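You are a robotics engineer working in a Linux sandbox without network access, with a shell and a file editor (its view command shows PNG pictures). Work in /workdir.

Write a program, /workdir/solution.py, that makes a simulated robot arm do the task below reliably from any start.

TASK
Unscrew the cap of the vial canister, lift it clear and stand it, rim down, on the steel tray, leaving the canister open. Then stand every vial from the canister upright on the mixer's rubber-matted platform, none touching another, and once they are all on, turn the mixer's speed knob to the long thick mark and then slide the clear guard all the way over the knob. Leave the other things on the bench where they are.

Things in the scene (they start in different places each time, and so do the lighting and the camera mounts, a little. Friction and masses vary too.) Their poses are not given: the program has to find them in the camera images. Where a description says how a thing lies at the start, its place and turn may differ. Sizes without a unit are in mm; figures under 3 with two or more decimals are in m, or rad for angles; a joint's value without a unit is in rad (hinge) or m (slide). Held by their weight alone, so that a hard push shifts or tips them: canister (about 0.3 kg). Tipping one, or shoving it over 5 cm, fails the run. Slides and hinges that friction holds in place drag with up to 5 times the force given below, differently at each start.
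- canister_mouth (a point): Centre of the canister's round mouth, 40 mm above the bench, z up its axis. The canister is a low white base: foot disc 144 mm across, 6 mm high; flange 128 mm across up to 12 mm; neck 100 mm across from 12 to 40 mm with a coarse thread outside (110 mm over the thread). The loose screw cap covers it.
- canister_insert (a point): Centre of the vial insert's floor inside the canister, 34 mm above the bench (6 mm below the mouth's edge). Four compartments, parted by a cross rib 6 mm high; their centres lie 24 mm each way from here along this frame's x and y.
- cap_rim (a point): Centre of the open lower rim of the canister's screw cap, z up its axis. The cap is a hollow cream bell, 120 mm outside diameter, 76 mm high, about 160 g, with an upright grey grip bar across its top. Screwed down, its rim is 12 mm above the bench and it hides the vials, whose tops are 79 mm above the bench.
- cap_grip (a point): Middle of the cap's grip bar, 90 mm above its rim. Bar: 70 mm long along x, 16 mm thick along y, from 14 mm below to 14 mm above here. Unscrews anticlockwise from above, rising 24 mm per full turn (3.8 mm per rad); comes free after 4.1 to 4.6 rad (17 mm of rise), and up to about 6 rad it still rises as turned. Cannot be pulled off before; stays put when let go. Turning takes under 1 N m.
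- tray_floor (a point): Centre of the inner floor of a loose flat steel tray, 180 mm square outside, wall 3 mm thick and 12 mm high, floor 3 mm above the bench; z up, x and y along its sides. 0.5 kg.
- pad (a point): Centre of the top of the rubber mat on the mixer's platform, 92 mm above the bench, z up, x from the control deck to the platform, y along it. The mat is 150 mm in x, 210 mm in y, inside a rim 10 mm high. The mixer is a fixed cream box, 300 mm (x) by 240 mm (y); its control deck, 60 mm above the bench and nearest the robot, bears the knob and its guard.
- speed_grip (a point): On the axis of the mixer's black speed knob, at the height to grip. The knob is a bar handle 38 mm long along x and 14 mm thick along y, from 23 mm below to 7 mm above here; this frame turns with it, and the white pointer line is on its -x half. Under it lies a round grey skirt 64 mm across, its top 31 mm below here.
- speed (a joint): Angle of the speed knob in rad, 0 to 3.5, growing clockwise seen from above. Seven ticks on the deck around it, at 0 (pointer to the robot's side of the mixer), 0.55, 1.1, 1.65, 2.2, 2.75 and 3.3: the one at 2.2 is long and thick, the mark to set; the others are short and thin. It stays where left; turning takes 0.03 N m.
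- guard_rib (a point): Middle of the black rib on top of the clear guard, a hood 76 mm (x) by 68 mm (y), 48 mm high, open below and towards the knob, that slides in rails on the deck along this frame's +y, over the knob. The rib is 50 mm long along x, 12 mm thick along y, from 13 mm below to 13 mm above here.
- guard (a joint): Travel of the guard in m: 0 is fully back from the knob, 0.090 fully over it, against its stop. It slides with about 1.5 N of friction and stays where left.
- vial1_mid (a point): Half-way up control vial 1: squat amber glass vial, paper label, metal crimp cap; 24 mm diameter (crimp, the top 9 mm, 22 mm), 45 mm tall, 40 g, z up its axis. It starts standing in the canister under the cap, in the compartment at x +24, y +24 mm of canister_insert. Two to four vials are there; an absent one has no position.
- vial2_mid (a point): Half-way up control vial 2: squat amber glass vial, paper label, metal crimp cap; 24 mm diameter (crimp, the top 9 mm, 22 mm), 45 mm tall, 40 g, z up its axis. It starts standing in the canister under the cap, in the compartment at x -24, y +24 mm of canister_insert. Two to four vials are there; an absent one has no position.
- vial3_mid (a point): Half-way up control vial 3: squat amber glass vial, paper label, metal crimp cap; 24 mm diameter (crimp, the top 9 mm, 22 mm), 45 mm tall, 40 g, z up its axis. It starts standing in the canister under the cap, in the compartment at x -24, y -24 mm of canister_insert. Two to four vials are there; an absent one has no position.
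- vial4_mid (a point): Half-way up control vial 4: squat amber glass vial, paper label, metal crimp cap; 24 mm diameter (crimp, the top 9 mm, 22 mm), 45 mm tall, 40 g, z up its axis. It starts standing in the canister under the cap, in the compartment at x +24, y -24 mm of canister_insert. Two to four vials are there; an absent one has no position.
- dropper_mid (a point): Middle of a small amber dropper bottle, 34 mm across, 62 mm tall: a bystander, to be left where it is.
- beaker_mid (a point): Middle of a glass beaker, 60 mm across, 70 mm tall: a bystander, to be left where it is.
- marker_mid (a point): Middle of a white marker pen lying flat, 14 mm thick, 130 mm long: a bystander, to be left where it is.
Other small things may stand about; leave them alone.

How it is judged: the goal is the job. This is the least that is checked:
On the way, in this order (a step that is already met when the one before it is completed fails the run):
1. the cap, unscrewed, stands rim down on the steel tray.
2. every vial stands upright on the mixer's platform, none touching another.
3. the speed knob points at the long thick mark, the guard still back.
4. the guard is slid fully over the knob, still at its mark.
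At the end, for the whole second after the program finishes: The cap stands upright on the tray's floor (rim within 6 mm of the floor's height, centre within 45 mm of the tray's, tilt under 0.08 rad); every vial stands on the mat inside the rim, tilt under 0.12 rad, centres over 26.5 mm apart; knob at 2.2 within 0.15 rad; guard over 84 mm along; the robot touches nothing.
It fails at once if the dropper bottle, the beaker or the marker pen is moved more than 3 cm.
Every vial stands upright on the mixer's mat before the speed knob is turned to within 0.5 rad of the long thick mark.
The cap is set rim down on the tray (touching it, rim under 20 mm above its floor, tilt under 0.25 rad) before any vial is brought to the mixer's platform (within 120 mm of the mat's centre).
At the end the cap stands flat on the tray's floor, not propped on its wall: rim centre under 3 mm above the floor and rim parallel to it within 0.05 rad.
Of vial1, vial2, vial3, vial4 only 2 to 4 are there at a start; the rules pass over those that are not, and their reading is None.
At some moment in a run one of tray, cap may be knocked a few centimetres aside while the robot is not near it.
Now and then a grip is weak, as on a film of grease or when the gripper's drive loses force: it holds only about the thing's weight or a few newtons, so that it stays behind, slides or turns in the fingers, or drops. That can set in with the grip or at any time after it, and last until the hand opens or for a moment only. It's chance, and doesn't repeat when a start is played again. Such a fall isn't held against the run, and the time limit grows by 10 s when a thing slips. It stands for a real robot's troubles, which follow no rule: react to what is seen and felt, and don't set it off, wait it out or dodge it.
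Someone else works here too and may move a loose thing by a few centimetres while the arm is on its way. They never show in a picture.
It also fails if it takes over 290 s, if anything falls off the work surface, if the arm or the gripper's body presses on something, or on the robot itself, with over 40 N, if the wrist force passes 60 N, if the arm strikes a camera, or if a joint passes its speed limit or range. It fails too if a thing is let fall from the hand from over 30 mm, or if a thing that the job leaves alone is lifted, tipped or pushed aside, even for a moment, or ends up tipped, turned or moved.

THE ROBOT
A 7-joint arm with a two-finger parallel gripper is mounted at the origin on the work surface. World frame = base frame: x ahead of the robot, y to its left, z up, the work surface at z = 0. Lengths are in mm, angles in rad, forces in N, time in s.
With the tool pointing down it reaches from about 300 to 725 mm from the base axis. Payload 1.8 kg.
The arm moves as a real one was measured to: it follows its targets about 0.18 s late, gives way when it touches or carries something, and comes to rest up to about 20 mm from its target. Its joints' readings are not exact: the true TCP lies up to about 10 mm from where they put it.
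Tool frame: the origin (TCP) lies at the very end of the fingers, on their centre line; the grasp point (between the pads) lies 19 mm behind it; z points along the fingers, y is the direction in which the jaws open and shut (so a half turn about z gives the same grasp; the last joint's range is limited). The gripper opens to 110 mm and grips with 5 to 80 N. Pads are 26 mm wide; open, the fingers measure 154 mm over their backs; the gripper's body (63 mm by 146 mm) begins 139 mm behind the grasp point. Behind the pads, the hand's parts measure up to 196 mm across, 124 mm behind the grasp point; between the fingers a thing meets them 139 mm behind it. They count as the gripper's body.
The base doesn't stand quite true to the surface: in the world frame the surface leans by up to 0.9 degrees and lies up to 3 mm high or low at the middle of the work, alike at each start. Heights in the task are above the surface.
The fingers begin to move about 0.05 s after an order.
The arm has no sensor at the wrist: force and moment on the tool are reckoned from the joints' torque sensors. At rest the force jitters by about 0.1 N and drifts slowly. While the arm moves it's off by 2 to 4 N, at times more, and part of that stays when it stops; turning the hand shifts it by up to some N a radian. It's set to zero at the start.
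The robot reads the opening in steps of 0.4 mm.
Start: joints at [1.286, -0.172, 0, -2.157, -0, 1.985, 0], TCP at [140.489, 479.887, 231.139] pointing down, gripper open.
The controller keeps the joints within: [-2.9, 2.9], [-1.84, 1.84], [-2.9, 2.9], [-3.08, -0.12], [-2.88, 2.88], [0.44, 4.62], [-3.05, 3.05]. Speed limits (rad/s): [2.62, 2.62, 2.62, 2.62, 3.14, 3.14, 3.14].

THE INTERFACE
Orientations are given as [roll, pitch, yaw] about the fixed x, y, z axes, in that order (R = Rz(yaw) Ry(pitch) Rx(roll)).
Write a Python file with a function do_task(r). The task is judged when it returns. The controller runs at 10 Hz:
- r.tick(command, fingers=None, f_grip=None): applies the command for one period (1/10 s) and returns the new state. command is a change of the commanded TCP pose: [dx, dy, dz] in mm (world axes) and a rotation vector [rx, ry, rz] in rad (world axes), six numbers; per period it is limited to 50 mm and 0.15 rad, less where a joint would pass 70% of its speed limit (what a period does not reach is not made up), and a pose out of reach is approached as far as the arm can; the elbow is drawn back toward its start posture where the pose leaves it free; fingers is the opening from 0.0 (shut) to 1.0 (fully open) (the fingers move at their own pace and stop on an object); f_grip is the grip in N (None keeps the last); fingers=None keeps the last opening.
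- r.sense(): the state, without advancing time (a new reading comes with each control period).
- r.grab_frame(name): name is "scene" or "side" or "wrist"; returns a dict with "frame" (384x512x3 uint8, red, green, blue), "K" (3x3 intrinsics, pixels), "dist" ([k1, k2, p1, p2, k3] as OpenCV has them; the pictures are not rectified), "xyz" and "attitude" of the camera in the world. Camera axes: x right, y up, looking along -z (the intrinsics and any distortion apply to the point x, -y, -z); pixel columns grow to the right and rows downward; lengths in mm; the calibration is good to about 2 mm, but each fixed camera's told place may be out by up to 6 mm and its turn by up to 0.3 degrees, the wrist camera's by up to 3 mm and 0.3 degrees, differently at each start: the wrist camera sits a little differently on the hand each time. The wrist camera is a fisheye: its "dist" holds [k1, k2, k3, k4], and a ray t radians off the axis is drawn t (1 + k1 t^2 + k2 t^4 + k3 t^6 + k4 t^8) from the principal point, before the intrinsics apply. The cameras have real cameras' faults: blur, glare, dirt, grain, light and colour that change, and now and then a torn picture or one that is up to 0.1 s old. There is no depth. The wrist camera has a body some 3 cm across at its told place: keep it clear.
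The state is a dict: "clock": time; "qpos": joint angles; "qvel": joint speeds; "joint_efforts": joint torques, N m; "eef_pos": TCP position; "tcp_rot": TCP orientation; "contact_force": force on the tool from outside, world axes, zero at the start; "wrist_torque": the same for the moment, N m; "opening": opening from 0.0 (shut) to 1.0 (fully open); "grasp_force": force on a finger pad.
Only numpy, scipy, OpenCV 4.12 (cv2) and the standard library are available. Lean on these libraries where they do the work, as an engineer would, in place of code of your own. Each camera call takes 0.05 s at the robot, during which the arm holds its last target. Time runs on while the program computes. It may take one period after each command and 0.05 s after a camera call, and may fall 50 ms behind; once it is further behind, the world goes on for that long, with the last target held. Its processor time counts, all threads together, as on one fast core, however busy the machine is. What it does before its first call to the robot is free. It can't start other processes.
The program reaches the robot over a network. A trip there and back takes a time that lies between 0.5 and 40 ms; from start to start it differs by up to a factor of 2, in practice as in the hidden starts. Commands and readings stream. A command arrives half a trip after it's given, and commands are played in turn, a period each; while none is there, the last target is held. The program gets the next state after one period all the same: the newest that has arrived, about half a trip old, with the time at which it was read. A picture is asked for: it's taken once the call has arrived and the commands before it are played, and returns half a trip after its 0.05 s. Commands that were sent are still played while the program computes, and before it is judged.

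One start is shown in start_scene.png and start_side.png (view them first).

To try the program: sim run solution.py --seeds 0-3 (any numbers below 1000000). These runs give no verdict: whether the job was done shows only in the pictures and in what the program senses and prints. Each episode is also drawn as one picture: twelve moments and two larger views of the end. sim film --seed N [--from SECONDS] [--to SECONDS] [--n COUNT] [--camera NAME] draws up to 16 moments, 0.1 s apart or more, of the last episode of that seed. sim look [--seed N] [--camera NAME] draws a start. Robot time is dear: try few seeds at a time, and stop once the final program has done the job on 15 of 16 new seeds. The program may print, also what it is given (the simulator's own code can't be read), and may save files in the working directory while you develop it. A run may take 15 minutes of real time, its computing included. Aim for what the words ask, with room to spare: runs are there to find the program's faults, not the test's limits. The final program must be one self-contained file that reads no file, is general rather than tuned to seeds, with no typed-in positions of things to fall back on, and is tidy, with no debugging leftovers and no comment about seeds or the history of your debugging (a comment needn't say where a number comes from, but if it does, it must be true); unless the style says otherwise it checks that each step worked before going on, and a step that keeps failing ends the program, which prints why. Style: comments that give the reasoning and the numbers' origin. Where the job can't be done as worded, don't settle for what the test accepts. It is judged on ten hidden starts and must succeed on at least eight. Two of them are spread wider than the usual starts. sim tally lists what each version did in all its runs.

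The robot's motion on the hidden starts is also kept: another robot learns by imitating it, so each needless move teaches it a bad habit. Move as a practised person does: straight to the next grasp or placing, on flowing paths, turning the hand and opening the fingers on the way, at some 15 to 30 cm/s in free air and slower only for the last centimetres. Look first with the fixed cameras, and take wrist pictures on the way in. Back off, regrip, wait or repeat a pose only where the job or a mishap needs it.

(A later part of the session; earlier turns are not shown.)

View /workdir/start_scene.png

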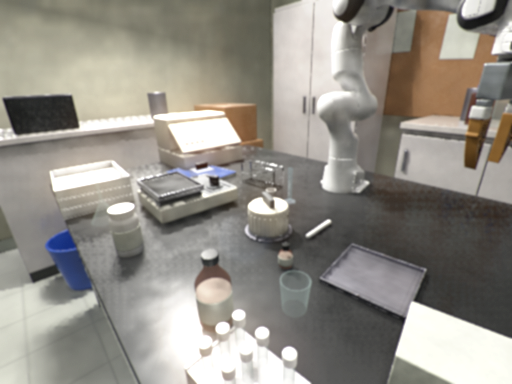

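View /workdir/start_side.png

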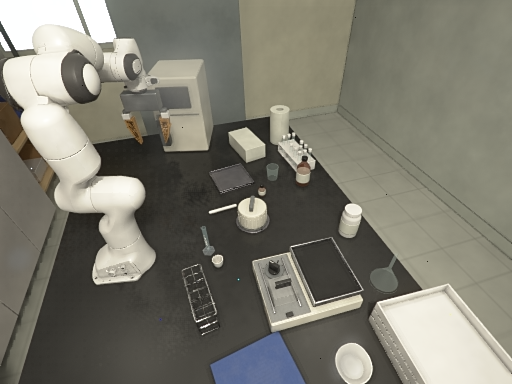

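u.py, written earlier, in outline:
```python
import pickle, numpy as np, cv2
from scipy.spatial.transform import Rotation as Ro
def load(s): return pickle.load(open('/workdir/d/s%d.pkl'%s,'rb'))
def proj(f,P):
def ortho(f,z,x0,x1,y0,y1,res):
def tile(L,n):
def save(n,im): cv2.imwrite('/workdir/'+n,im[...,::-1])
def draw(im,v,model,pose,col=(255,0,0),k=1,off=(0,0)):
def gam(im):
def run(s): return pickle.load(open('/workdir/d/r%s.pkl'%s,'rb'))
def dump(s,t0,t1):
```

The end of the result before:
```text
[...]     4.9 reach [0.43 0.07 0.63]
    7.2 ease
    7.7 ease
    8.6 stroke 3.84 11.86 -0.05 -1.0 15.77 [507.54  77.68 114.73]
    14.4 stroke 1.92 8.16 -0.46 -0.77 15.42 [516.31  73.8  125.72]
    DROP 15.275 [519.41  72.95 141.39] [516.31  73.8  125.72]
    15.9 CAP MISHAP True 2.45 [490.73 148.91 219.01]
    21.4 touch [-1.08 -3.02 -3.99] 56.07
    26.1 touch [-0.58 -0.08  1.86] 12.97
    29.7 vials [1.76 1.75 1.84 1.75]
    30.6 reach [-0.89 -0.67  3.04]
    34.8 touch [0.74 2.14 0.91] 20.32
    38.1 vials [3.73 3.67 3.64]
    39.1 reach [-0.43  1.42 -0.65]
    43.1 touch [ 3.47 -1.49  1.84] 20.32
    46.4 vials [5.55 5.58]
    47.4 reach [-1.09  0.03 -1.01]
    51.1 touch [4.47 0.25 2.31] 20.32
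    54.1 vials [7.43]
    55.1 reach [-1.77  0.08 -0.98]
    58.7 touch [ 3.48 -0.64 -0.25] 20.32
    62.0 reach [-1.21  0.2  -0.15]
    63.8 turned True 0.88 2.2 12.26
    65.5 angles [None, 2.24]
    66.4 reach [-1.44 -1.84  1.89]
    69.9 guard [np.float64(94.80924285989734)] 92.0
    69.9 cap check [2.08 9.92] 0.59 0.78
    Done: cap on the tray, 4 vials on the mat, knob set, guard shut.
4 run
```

```bash
cd /workdir; grep -v 'note(' src.py > solution.py; python -m py_compile solution.py; python -m pyflakes solution.py 2>&1 | head; awk 'length>100{print FILENAME": "FNR": "length}' solution.py; wc -l solution.py; sim run solution.py --seeds 100-107 | cut -c1-260
```

```text
solution.py: 894: 101
solution.py: 1096: 102
1193 solution.py
seed 100: ran (58.31 s, 0.32 s of it while the program computed)
  peaks (forces smoothed over 0.04 s; joint_speed as a share of its limit): {'wrist_N': 10.38, 'joint_speed': 0.44}; upsets: ['cap knocked at 20.8 s']
  printed:
    Done: cap on the tray, 3 vials on the mat, knob set, guard shut.
seed 101: ran (59.63 s, 0.31 s of it while the program computed)
  peaks (forces smoothed over 0.04 s; joint_speed as a share of its limit): {'wrist_N': 8.26, 'joint_speed': 0.47}; upsets: ['tray knocked at 31.4 s']
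  printed:
    Done: cap on the tray, 3 vials on the mat, knob set, guard shut.
seed 102: ran (56.01 s, 0.37 s of it while the program computed)
  peaks (forces smoothed over 0.04 s; joint_speed as a share of its limit): {'wrist_N': 8.67, 'joint_speed': 0.56}; upsets: ['tray was moved 26 mm at 1.3 s', 'cap knocked at 19.3 s']
  printed:
    Done: cap on the tray, 3 vials on the mat, knob set, guard shut.
seed 103: ran (61.51 s, 0.32 s of it while the program computed)
  peaks (forces smoothed over 0.04 s; joint_speed as a share of its limit): {'wrist_N': 9.52, 'joint_speed': 0.44}; upsets: ['tray was moved 18 mm at 15.2 s', 'cap knocked at 24.1 s']
  printed:
    Done: cap on the tray, 3 vials on the mat, knob set, guard shut.
seed 104: ran (51.83 s, 0.55 s of it while the program computed)
  peaks (forces smoothed over 0.04 s; joint_speed as a share of its limit): {'wrist_N': 12.4, 'joint_speed': 0.54}; upsets: ['tray knocked at 30.0 s']
  printed:
    Done: cap on the tray, 3 vials on the mat, knob set, guard shut.
seed 105: ran (52.93 s, 0.22 s of it while the program computed)
  peaks (forces smoothed over 0.04 s; joint_speed as a share of its limit): {'wrist_N': 9.43, 'joint_speed': 0.56}; upsets: ['tray was moved 29 mm at 2.2 s', 'tray knocked at 30.1 s']
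  printed:
    Done: cap on the tray, 3 vials on the mat, knob set, guard shut.
seed 106: ran (66.94 s, 0.33 s of it while the program computed)
  peaks (forces smoothed over 0.04 s; joint_speed as a share of its limit): {'wrist_N': 10.0, 'joint_speed': 0.44}; upsets: ['tray knocked at 46.5 s']
  printed:
    Done: cap on the tray, 4 vials on the mat, knob set, guard shut.
seed 107: ran (61.92 s, 0.62 s of it while the program computed)
  peaks (forces smoothed over 0.04 s; joint_speed as a share of its limit): {'wrist_N': 7.07, 'joint_speed': 0.43}; upsets: ['tray knocked at 52.9 s']
  printed:
    Done: cap on the tray, 4 vials on the mat, knob set, guard shut.
seed 100 drawn, picture: /workdir/pics/film_141_100.png
seed 101 drawn, picture: /workdir/pics/film_141_101.png
seed 102 drawn, picture: /workdir/pics/film_141_102.png
seed 103 drawn, picture: /workdir/pics/film_141_103.png
seed 104 drawn, picture: /workdir/pics/film_141_104.png
seed 105 drawn, picture: /workdir/pics/film_141_105.png
seed 106 drawn, picture: /workdir/pics/film_141_106.png
seed 107 drawn, picture: /workdir/pics/film_141_107.png
8 run
```

```bash
cd /workdir; cat > ends.py <<'E'
import sys,cv2,glob,os
from u import tile
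L=[]
for s in sys.argv[2:]:
    im=cv2.imread(max(glob.glob('pics/film_*_%s.png'%s),key=os.path.getmtime))[675:];im=cv2.resize(im,None,fx=.85,fy=.85,interpolation=cv2.INTER_AREA);cv2.putText(im,s,(5,40),0,.9,(0,255,0),2);L.append(im)
cv2.imwrite(sys.argv[1],tile(L,2))
E
python ends.py a.png {100..107}; sim tally | tail -4
```

View /workdir/a.png

```text
version 24, dev.py: 4 runs, on seeds 17,28,32,36; peak wrist force 3 N, highest fall 0 mm, largest shift of a thing to be left alone 9 mm
version 25, dev.py: 4 runs, on seeds 17,28,32,36; peak wrist force 3 N, highest fall 0 mm, largest shift of a thing to be left alone 8 mm
version 26, dev.py: 4 runs, on seeds 32-34,36; peak wrist force 10 N, highest fall 58 mm, largest shift of a thing to be left alone 18 mm
version 27, solution.py as it stands: 8 runs, on seeds 100-107; peak wrist force 12 N, highest fall 0 mm, largest shift of a thing to be left alone 14 mm
```

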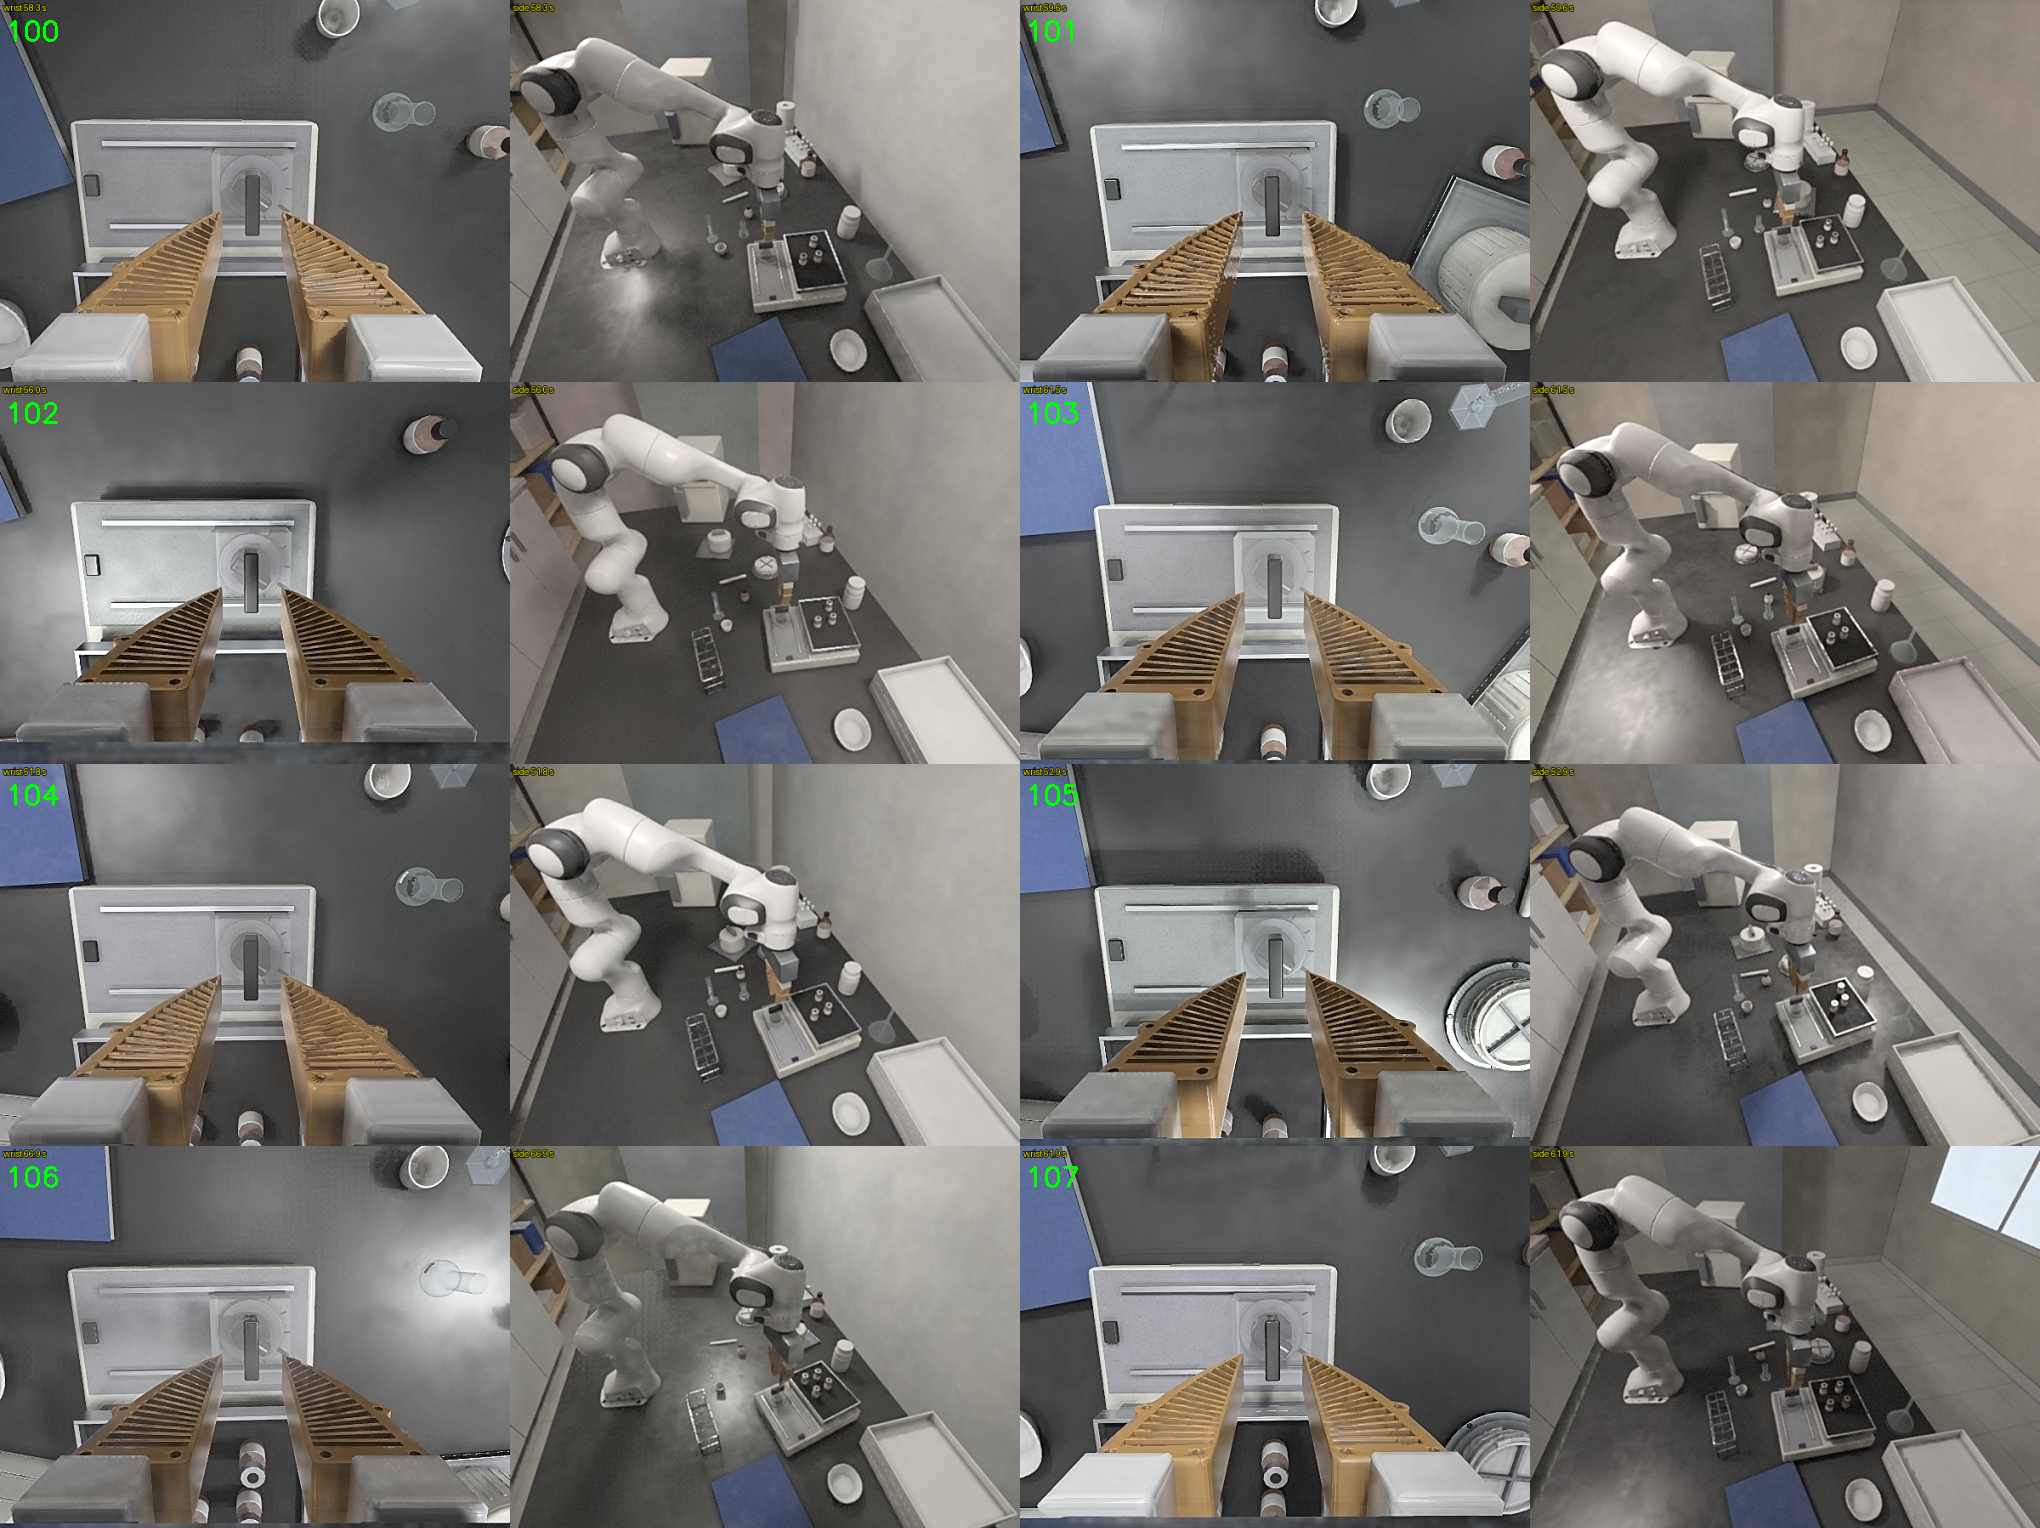

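```bash
cd /workdir; sim run solution.py --seeds 108-115 | grep -v -e drawn -e printed | sed 's/peaks (.*limit)//' | cut -c1-260; python ends.py a.png {108..115}; sim film --seed 100 --from 57 --n 1 --camera scene; sim tally | tail -1
```

View /workdir/a.png

```text
seed 108: ran (64.23 s, 0.39 s of it while the program computed)
  : {'wrist_N': 8.92, 'joint_speed': 0.52}; upsets: ['tray was moved 27 mm at 1.4 s', 'tray knocked at 55.7 s']
    Done: cap on the tray, 4 vials on the mat, knob set, guard shut.
seed 109: ran (50.42 s, 0.73 s of it while the program computed)
  : {'wrist_N': 12.47, 'joint_speed': 0.54}
    Done: cap on the tray, 2 vials on the mat, knob set, guard shut.
seed 110: ran (67.42 s, 0.62 s of it while the program computed)
  : {'wrist_N': 12.97, 'joint_speed': 0.53}; upsets: ['cap knocked at 50.4 s']
    Done: cap on the tray, 4 vials on the mat, knob set, guard shut.
seed 111: ran (57.86 s, 0.72 s of it while the program computed)
  : {'wrist_N': 9.68, 'joint_speed': 0.45}; upsets: ['tray knocked at 13.3 s']
    Done: cap on the tray, 3 vials on the mat, knob set, guard shut.
seed 112: ran (47.18 s, 0.39 s of it while the program computed)
  : {'wrist_N': 11.48, 'joint_speed': 0.53}
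    Done: cap on the tray, 2 vials on the mat, knob set, guard shut.
seed 113: ran (45.83 s, 0.23 s of it while the program computed)
  : {'wrist_N': 10.89, 'joint_speed': 0.44}
    Done: cap on the tray, 2 vials on the mat, knob set, guard shut.
seed 114: ran (50.47 s, 0.52 s of it while the program computed)
  : {'wrist_N': 9.32, 'joint_speed': 0.45}; upsets: ['tray knocked at 9.2 s']
    Done: cap on the tray, 2 vials on the mat, knob set, guard shut.
seed 115: ran (50.28 s, 0.33 s of it while the program computed)
  : {'wrist_N': 9.3, 'joint_speed': 0.43}; upsets: ['tray knocked at 35.3 s']
    Done: cap on the tray, 2 vials on the mat, knob set, guard shut.
8 run
picture: /workdir/pics/part_2_100.png
version 27, solution.py as it stands: 16 runs, on seeds 100-115; peak wrist force 13 N, highest fall 0 mm, largest shift of a thing to be left alone 58 mm
```

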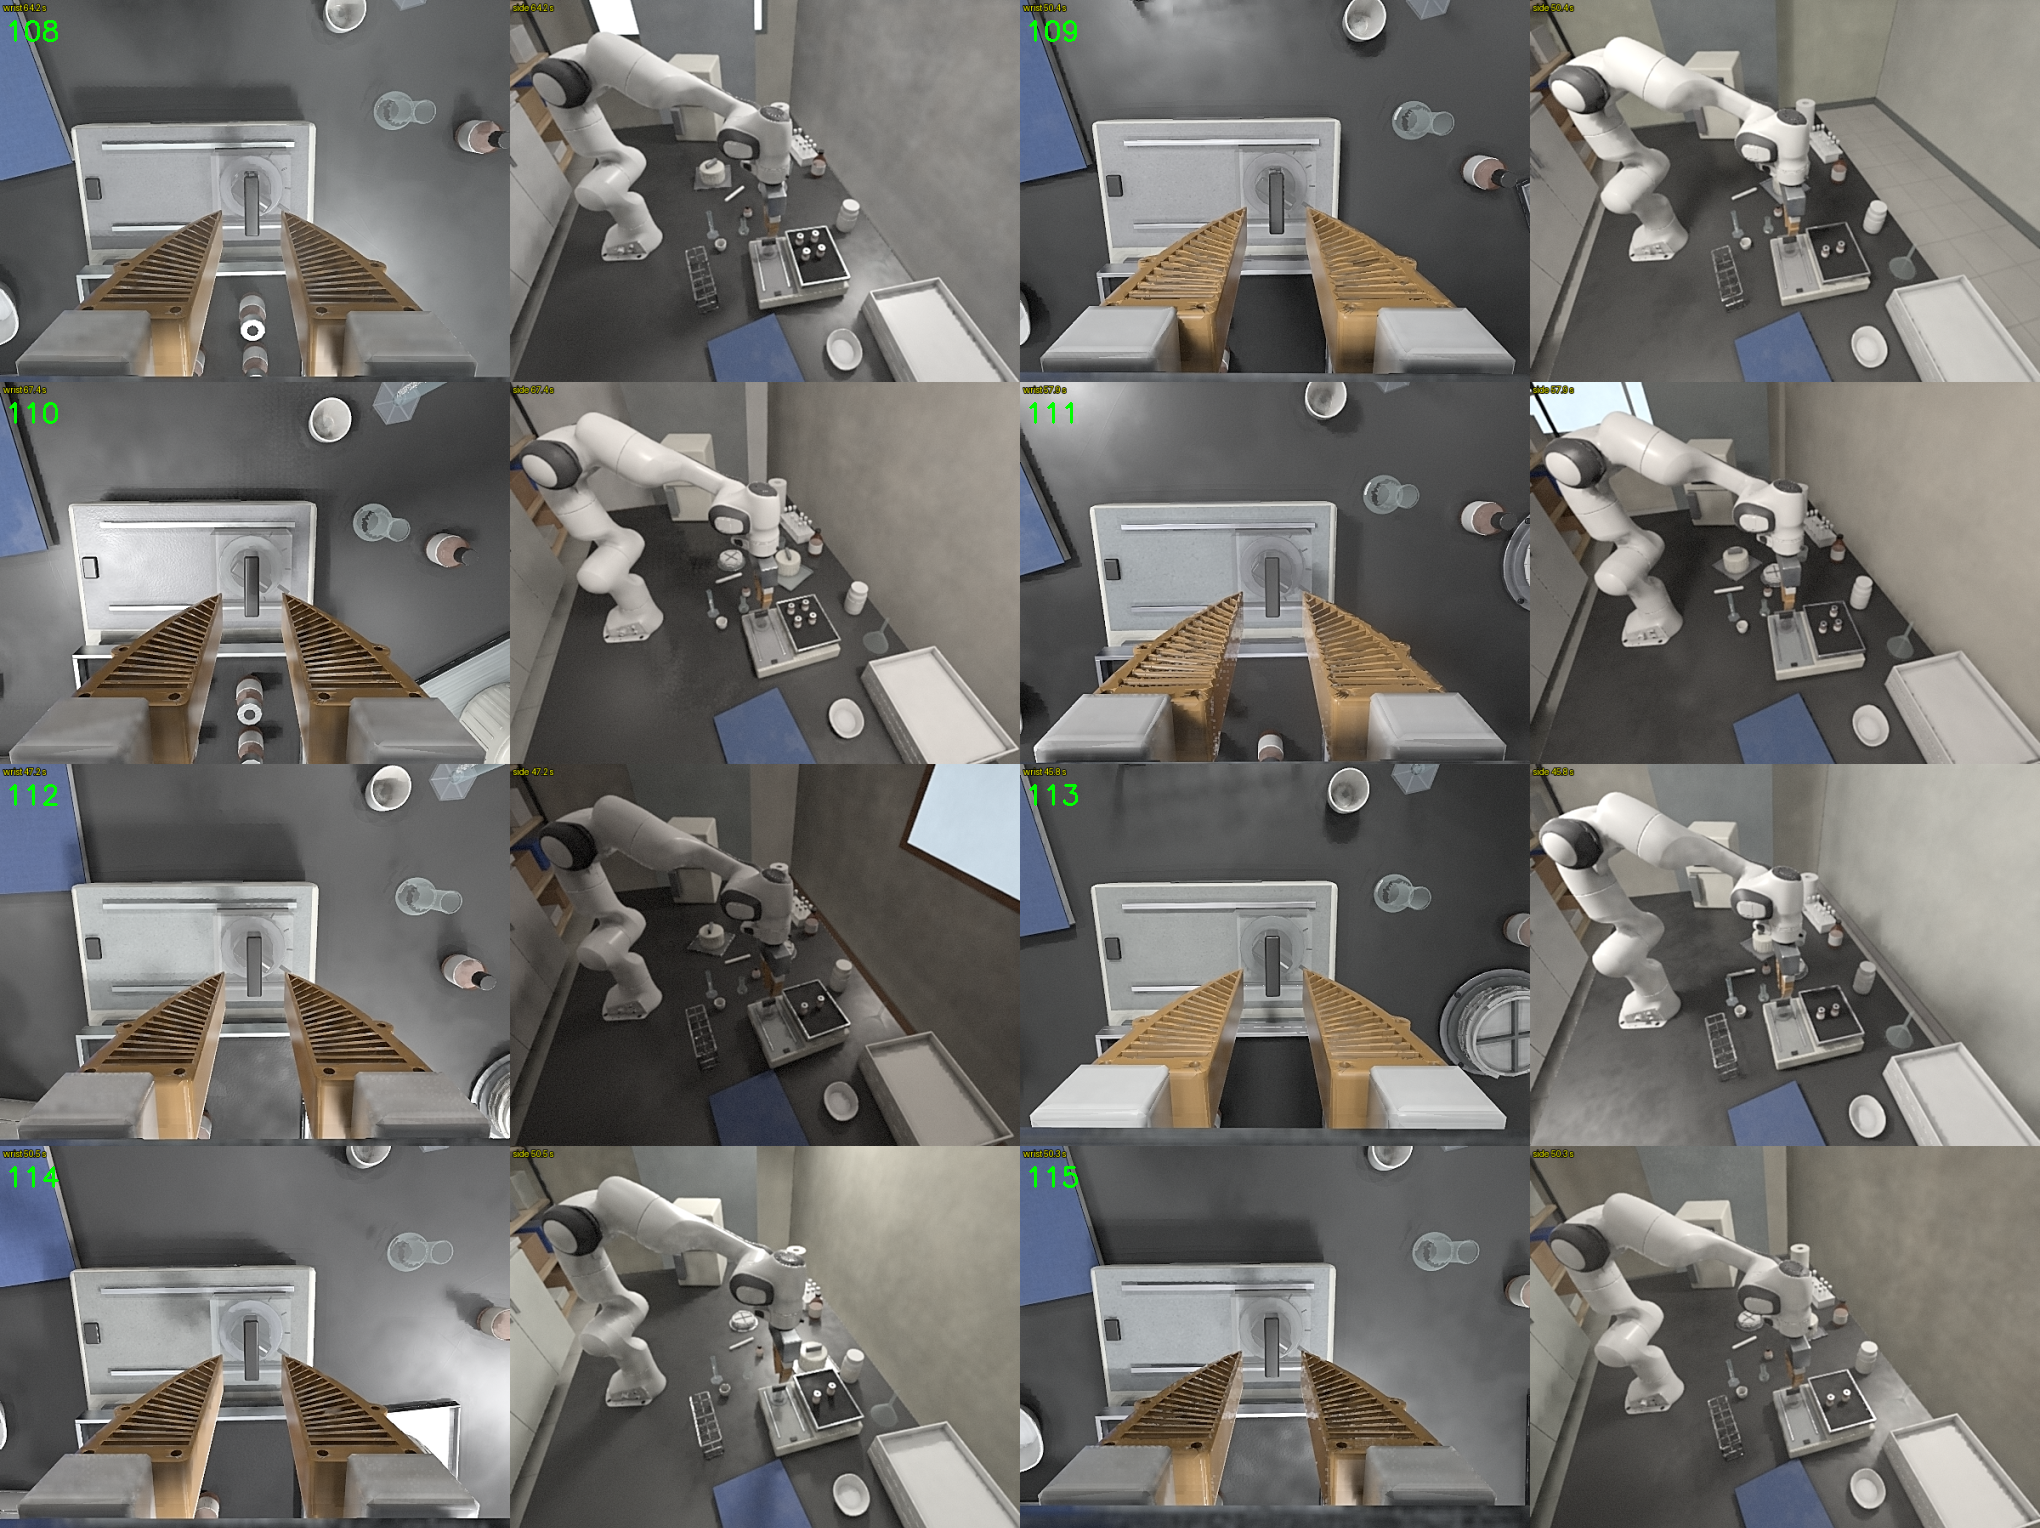

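```bash
cd /workdir; cat > fl.py <<'E'
import sys,cv2,glob,os,numpy as np
from u import tile,gam
L=[]
for s in sys.argv[2:]:
    im=cv2.imread(max(glob.glob('pics/film_*_%s.png'%s),key=os.path.getmtime))
    a,b=[gam(cv2.resize(x[85:185,70:300],None,fx=2.2,fy=2.2,interpolation=cv2.INTER_CUBIC)) for x in (im[:225,:300],im[450:675,900:])]
    cv2.putText(a,s,(5,20),0,.7,(0,255,0),2);L.append(np.vstack([a,b]))
cv2.imwrite(sys.argv[1],tile(L,4))
E
python fl.py a.png {100..115}
```

View /workdir/a.png

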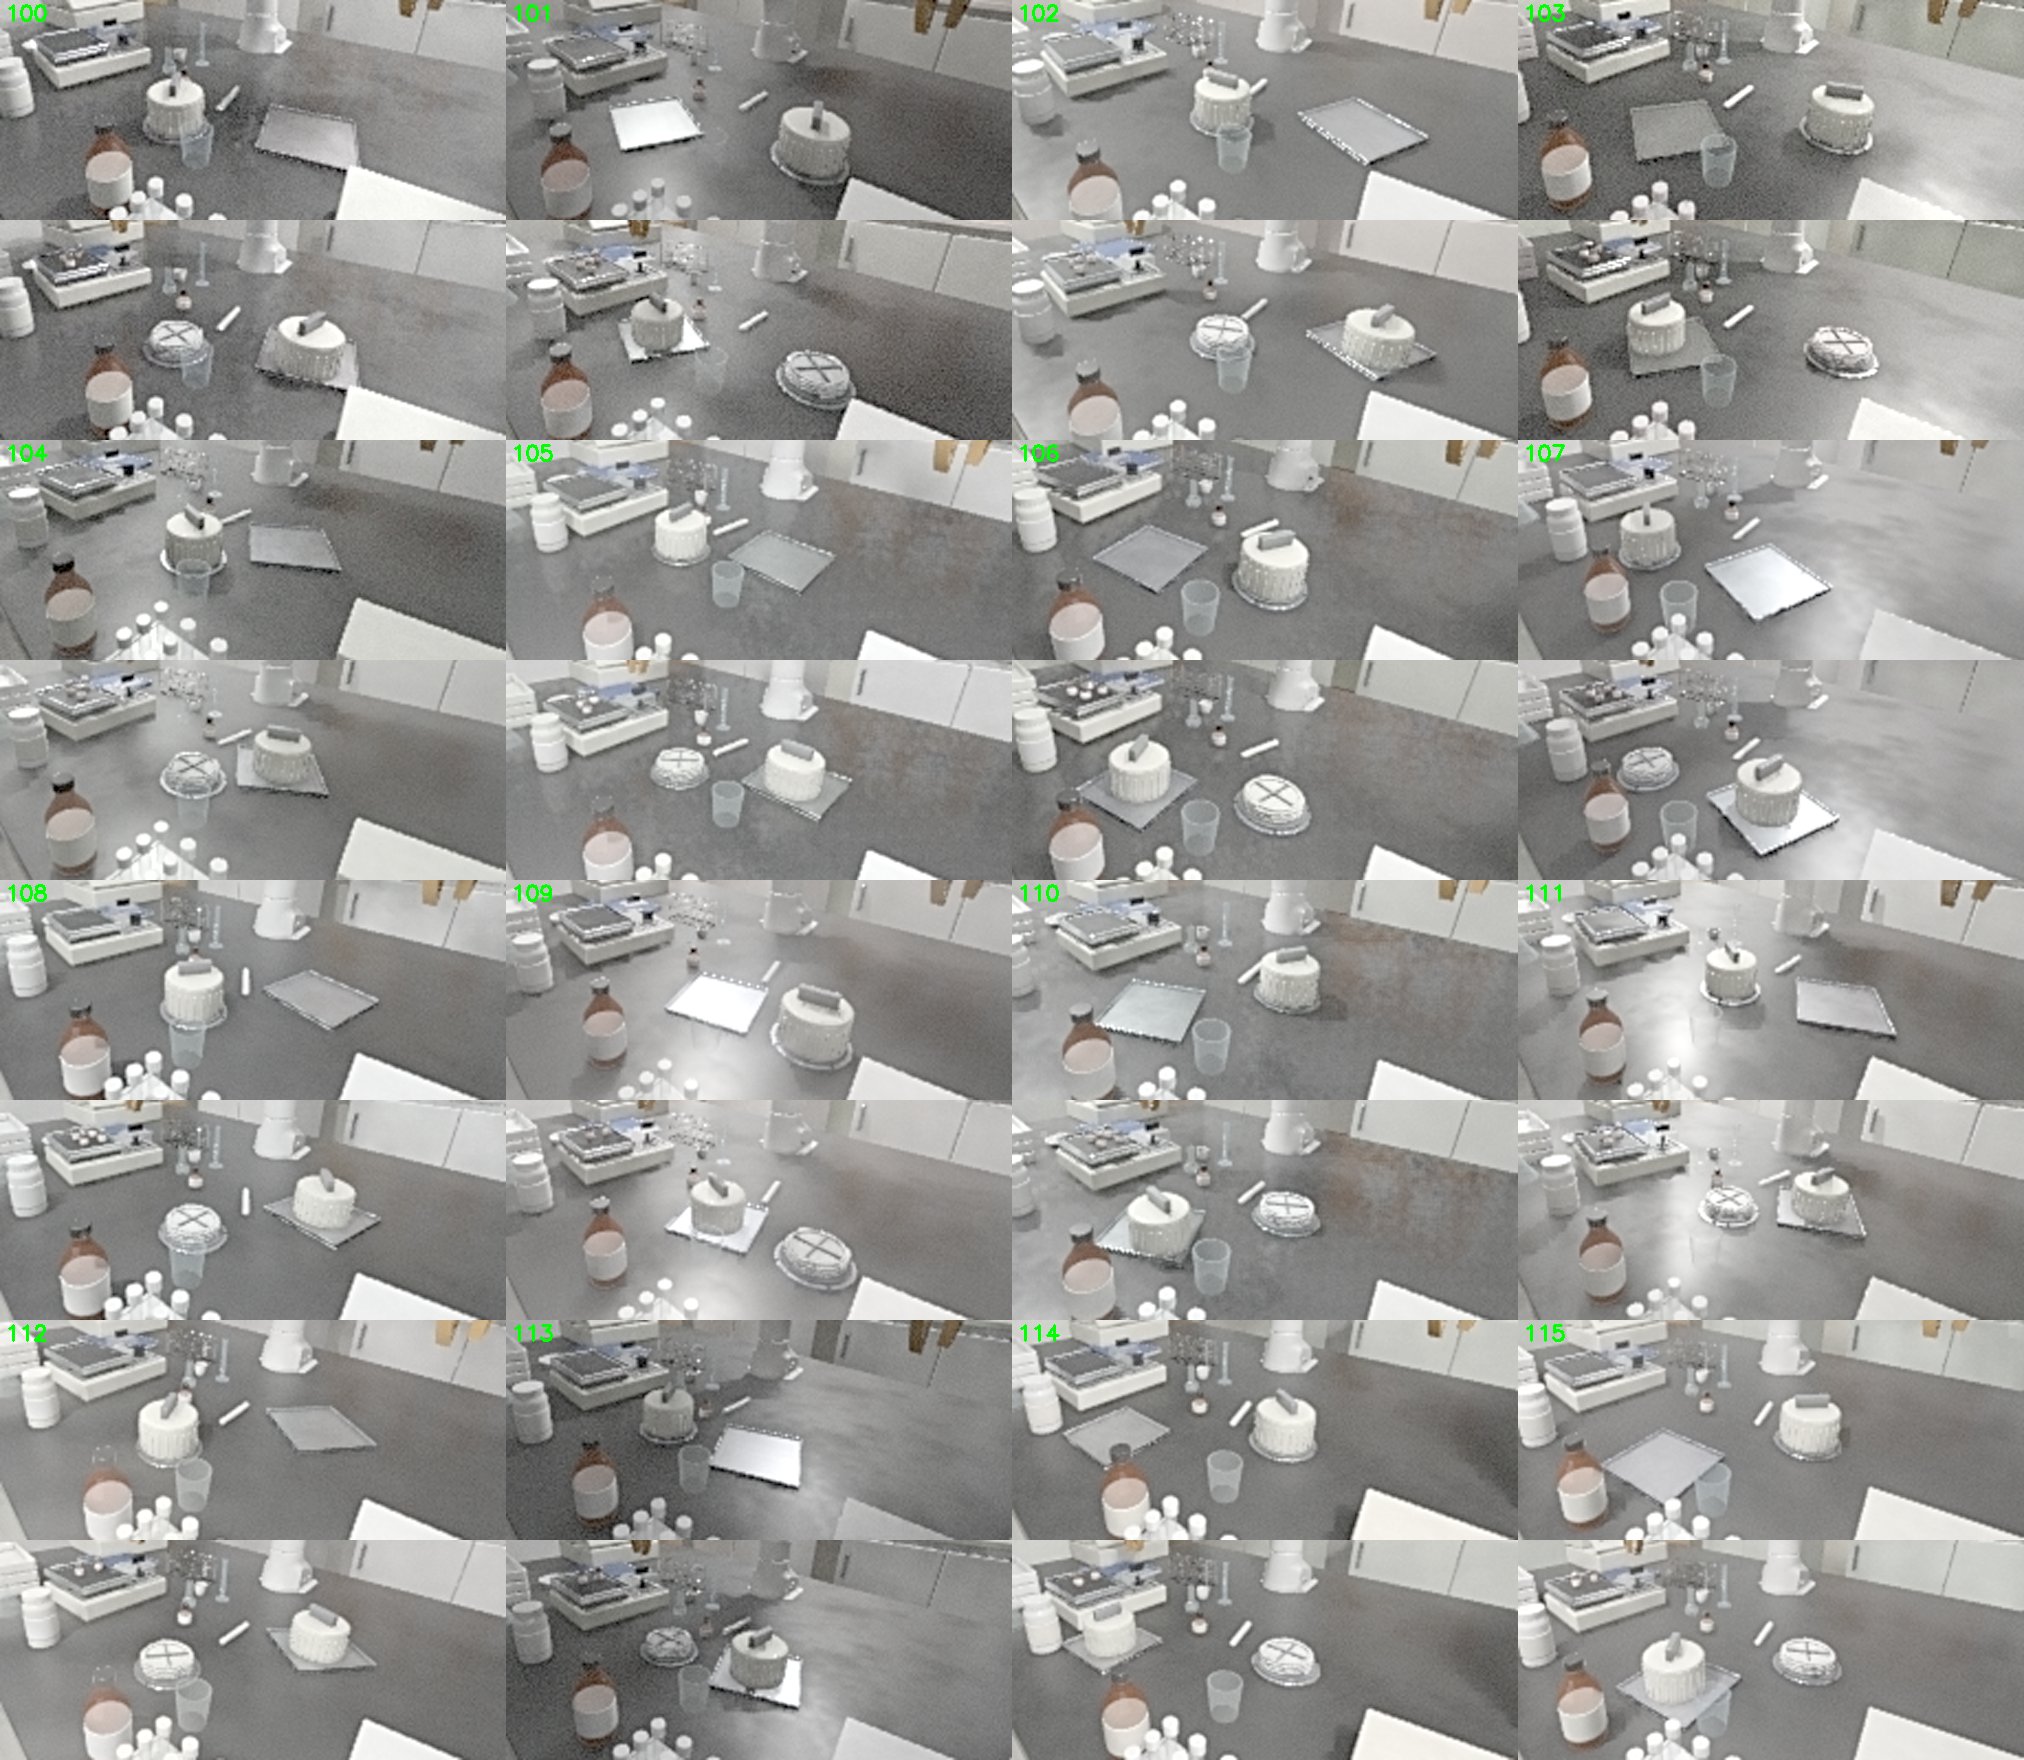

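```bash
cd /workdir; a=$(sim film --seed 111 --from 13 --to 16.3 --n 12 --camera side | awk '{print $NF}'); b=$(sim film --seed 103 --from 23.5 --to 61 --n 4 --camera scene | awk '{print $NF}'); cp $a a.png; cp $b b.png; c=$(sim film --seed 103 --from 24 --to 36 --n 16 --camera wrist | awk '{print $NF}'); cp $c c.png
```

View /workdir/a.png

View /workdir/b.png

View /workdir/c.png

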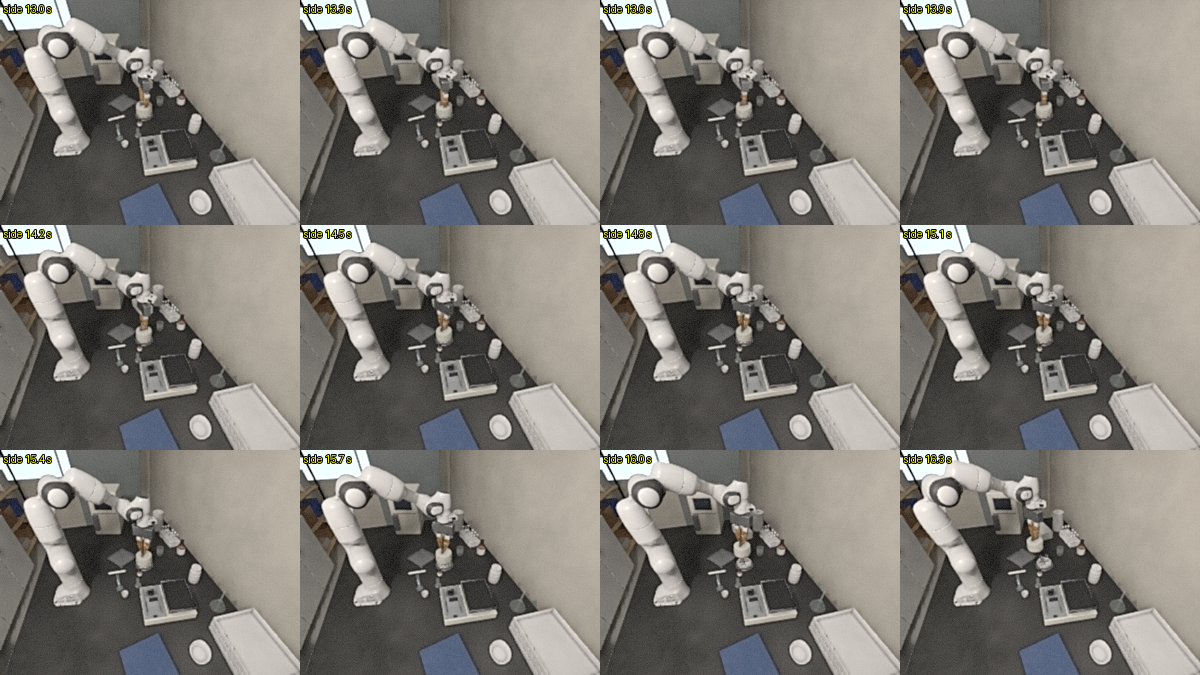

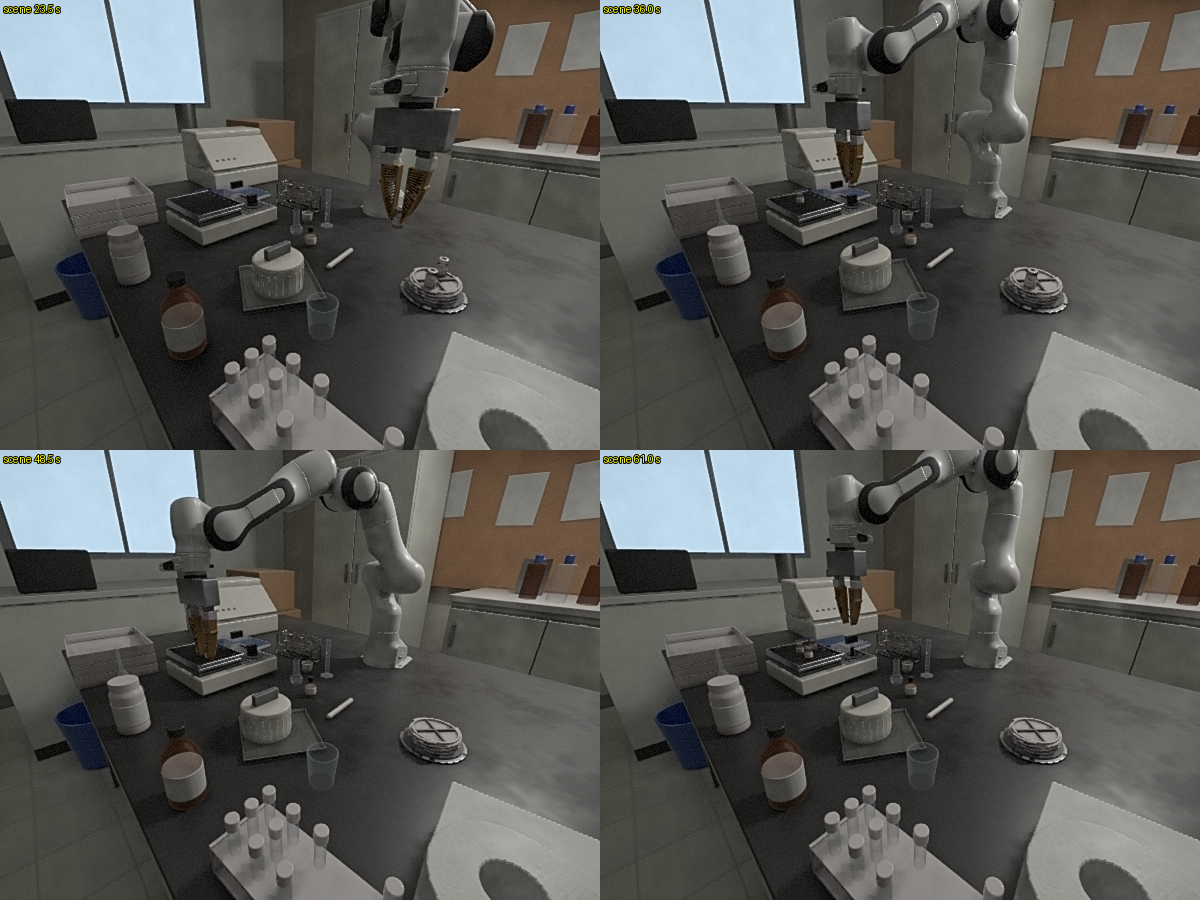

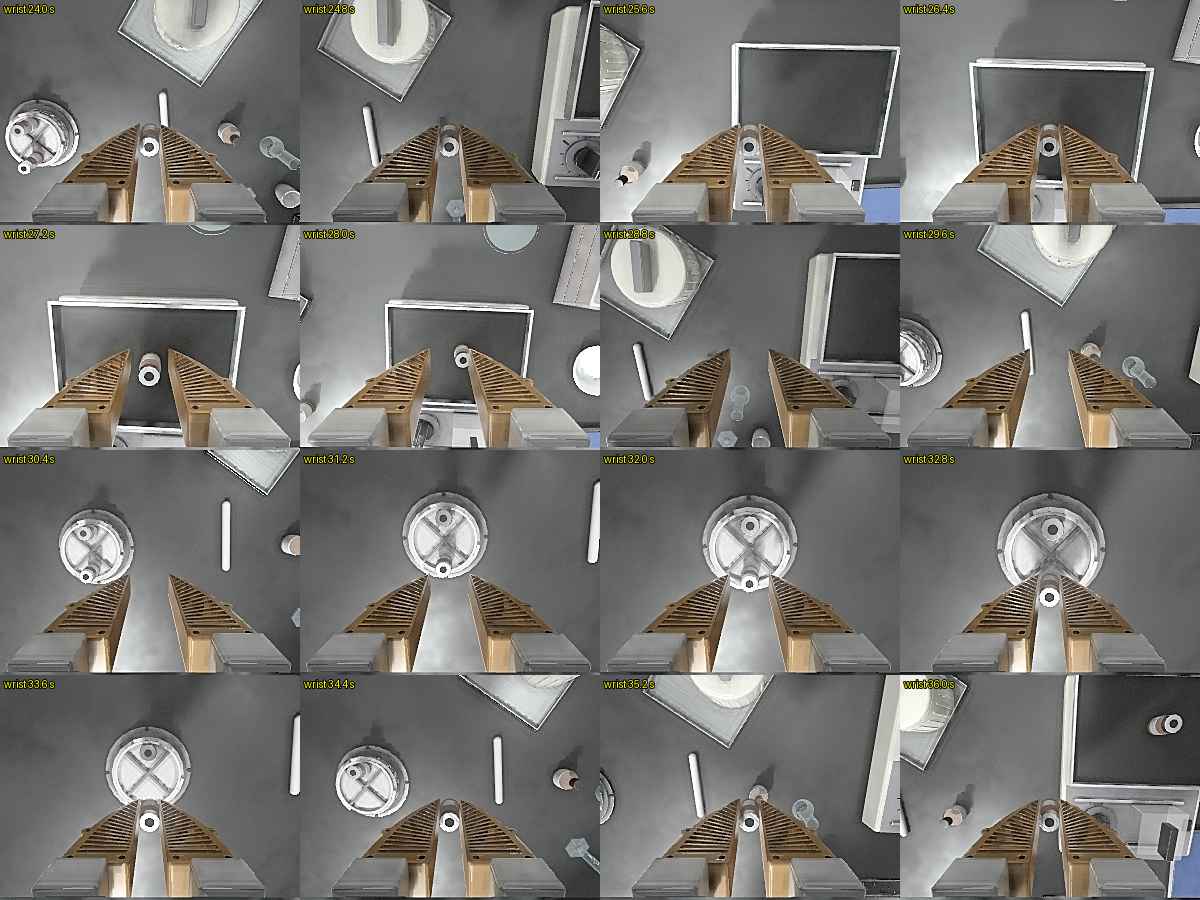

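```bash
cd /workdir; grep -n -i -E 'note|seed|debug|open\(|pickle|print\(|^import|^from' solution.py; python - <<'E'
import ast,re
s=open('solution.py').read();t=ast.parse(s)
n=[x.name for x in ast.walk(t) if isinstance(x,ast.FunctionDef)]+[x.id for x in ast.walk(t) if isinstance(x,ast.Name) and isinstance(x.ctx,ast.Store)]
print('unused:',{k for k in n if len(re.findall(r'\b%s\b'%k,s))<2})
E
sim tally | tail -1
```

```text
10:import cv2
11:import numpy as np
12:from scipy.spatial.transform import Rotation
1191:        print("Stopped:", why)
1193:        print(f"Done: cap on the tray, {len(job.placed)} vials on the mat, knob set, guard shut.")
unused: {'do_task'}
version 27, solution.py as it stands: 16 runs, on seeds 100-115; peak wrist force 13 N, highest fall 0 mm, largest shift of a thing to be left alone 58 mm
```

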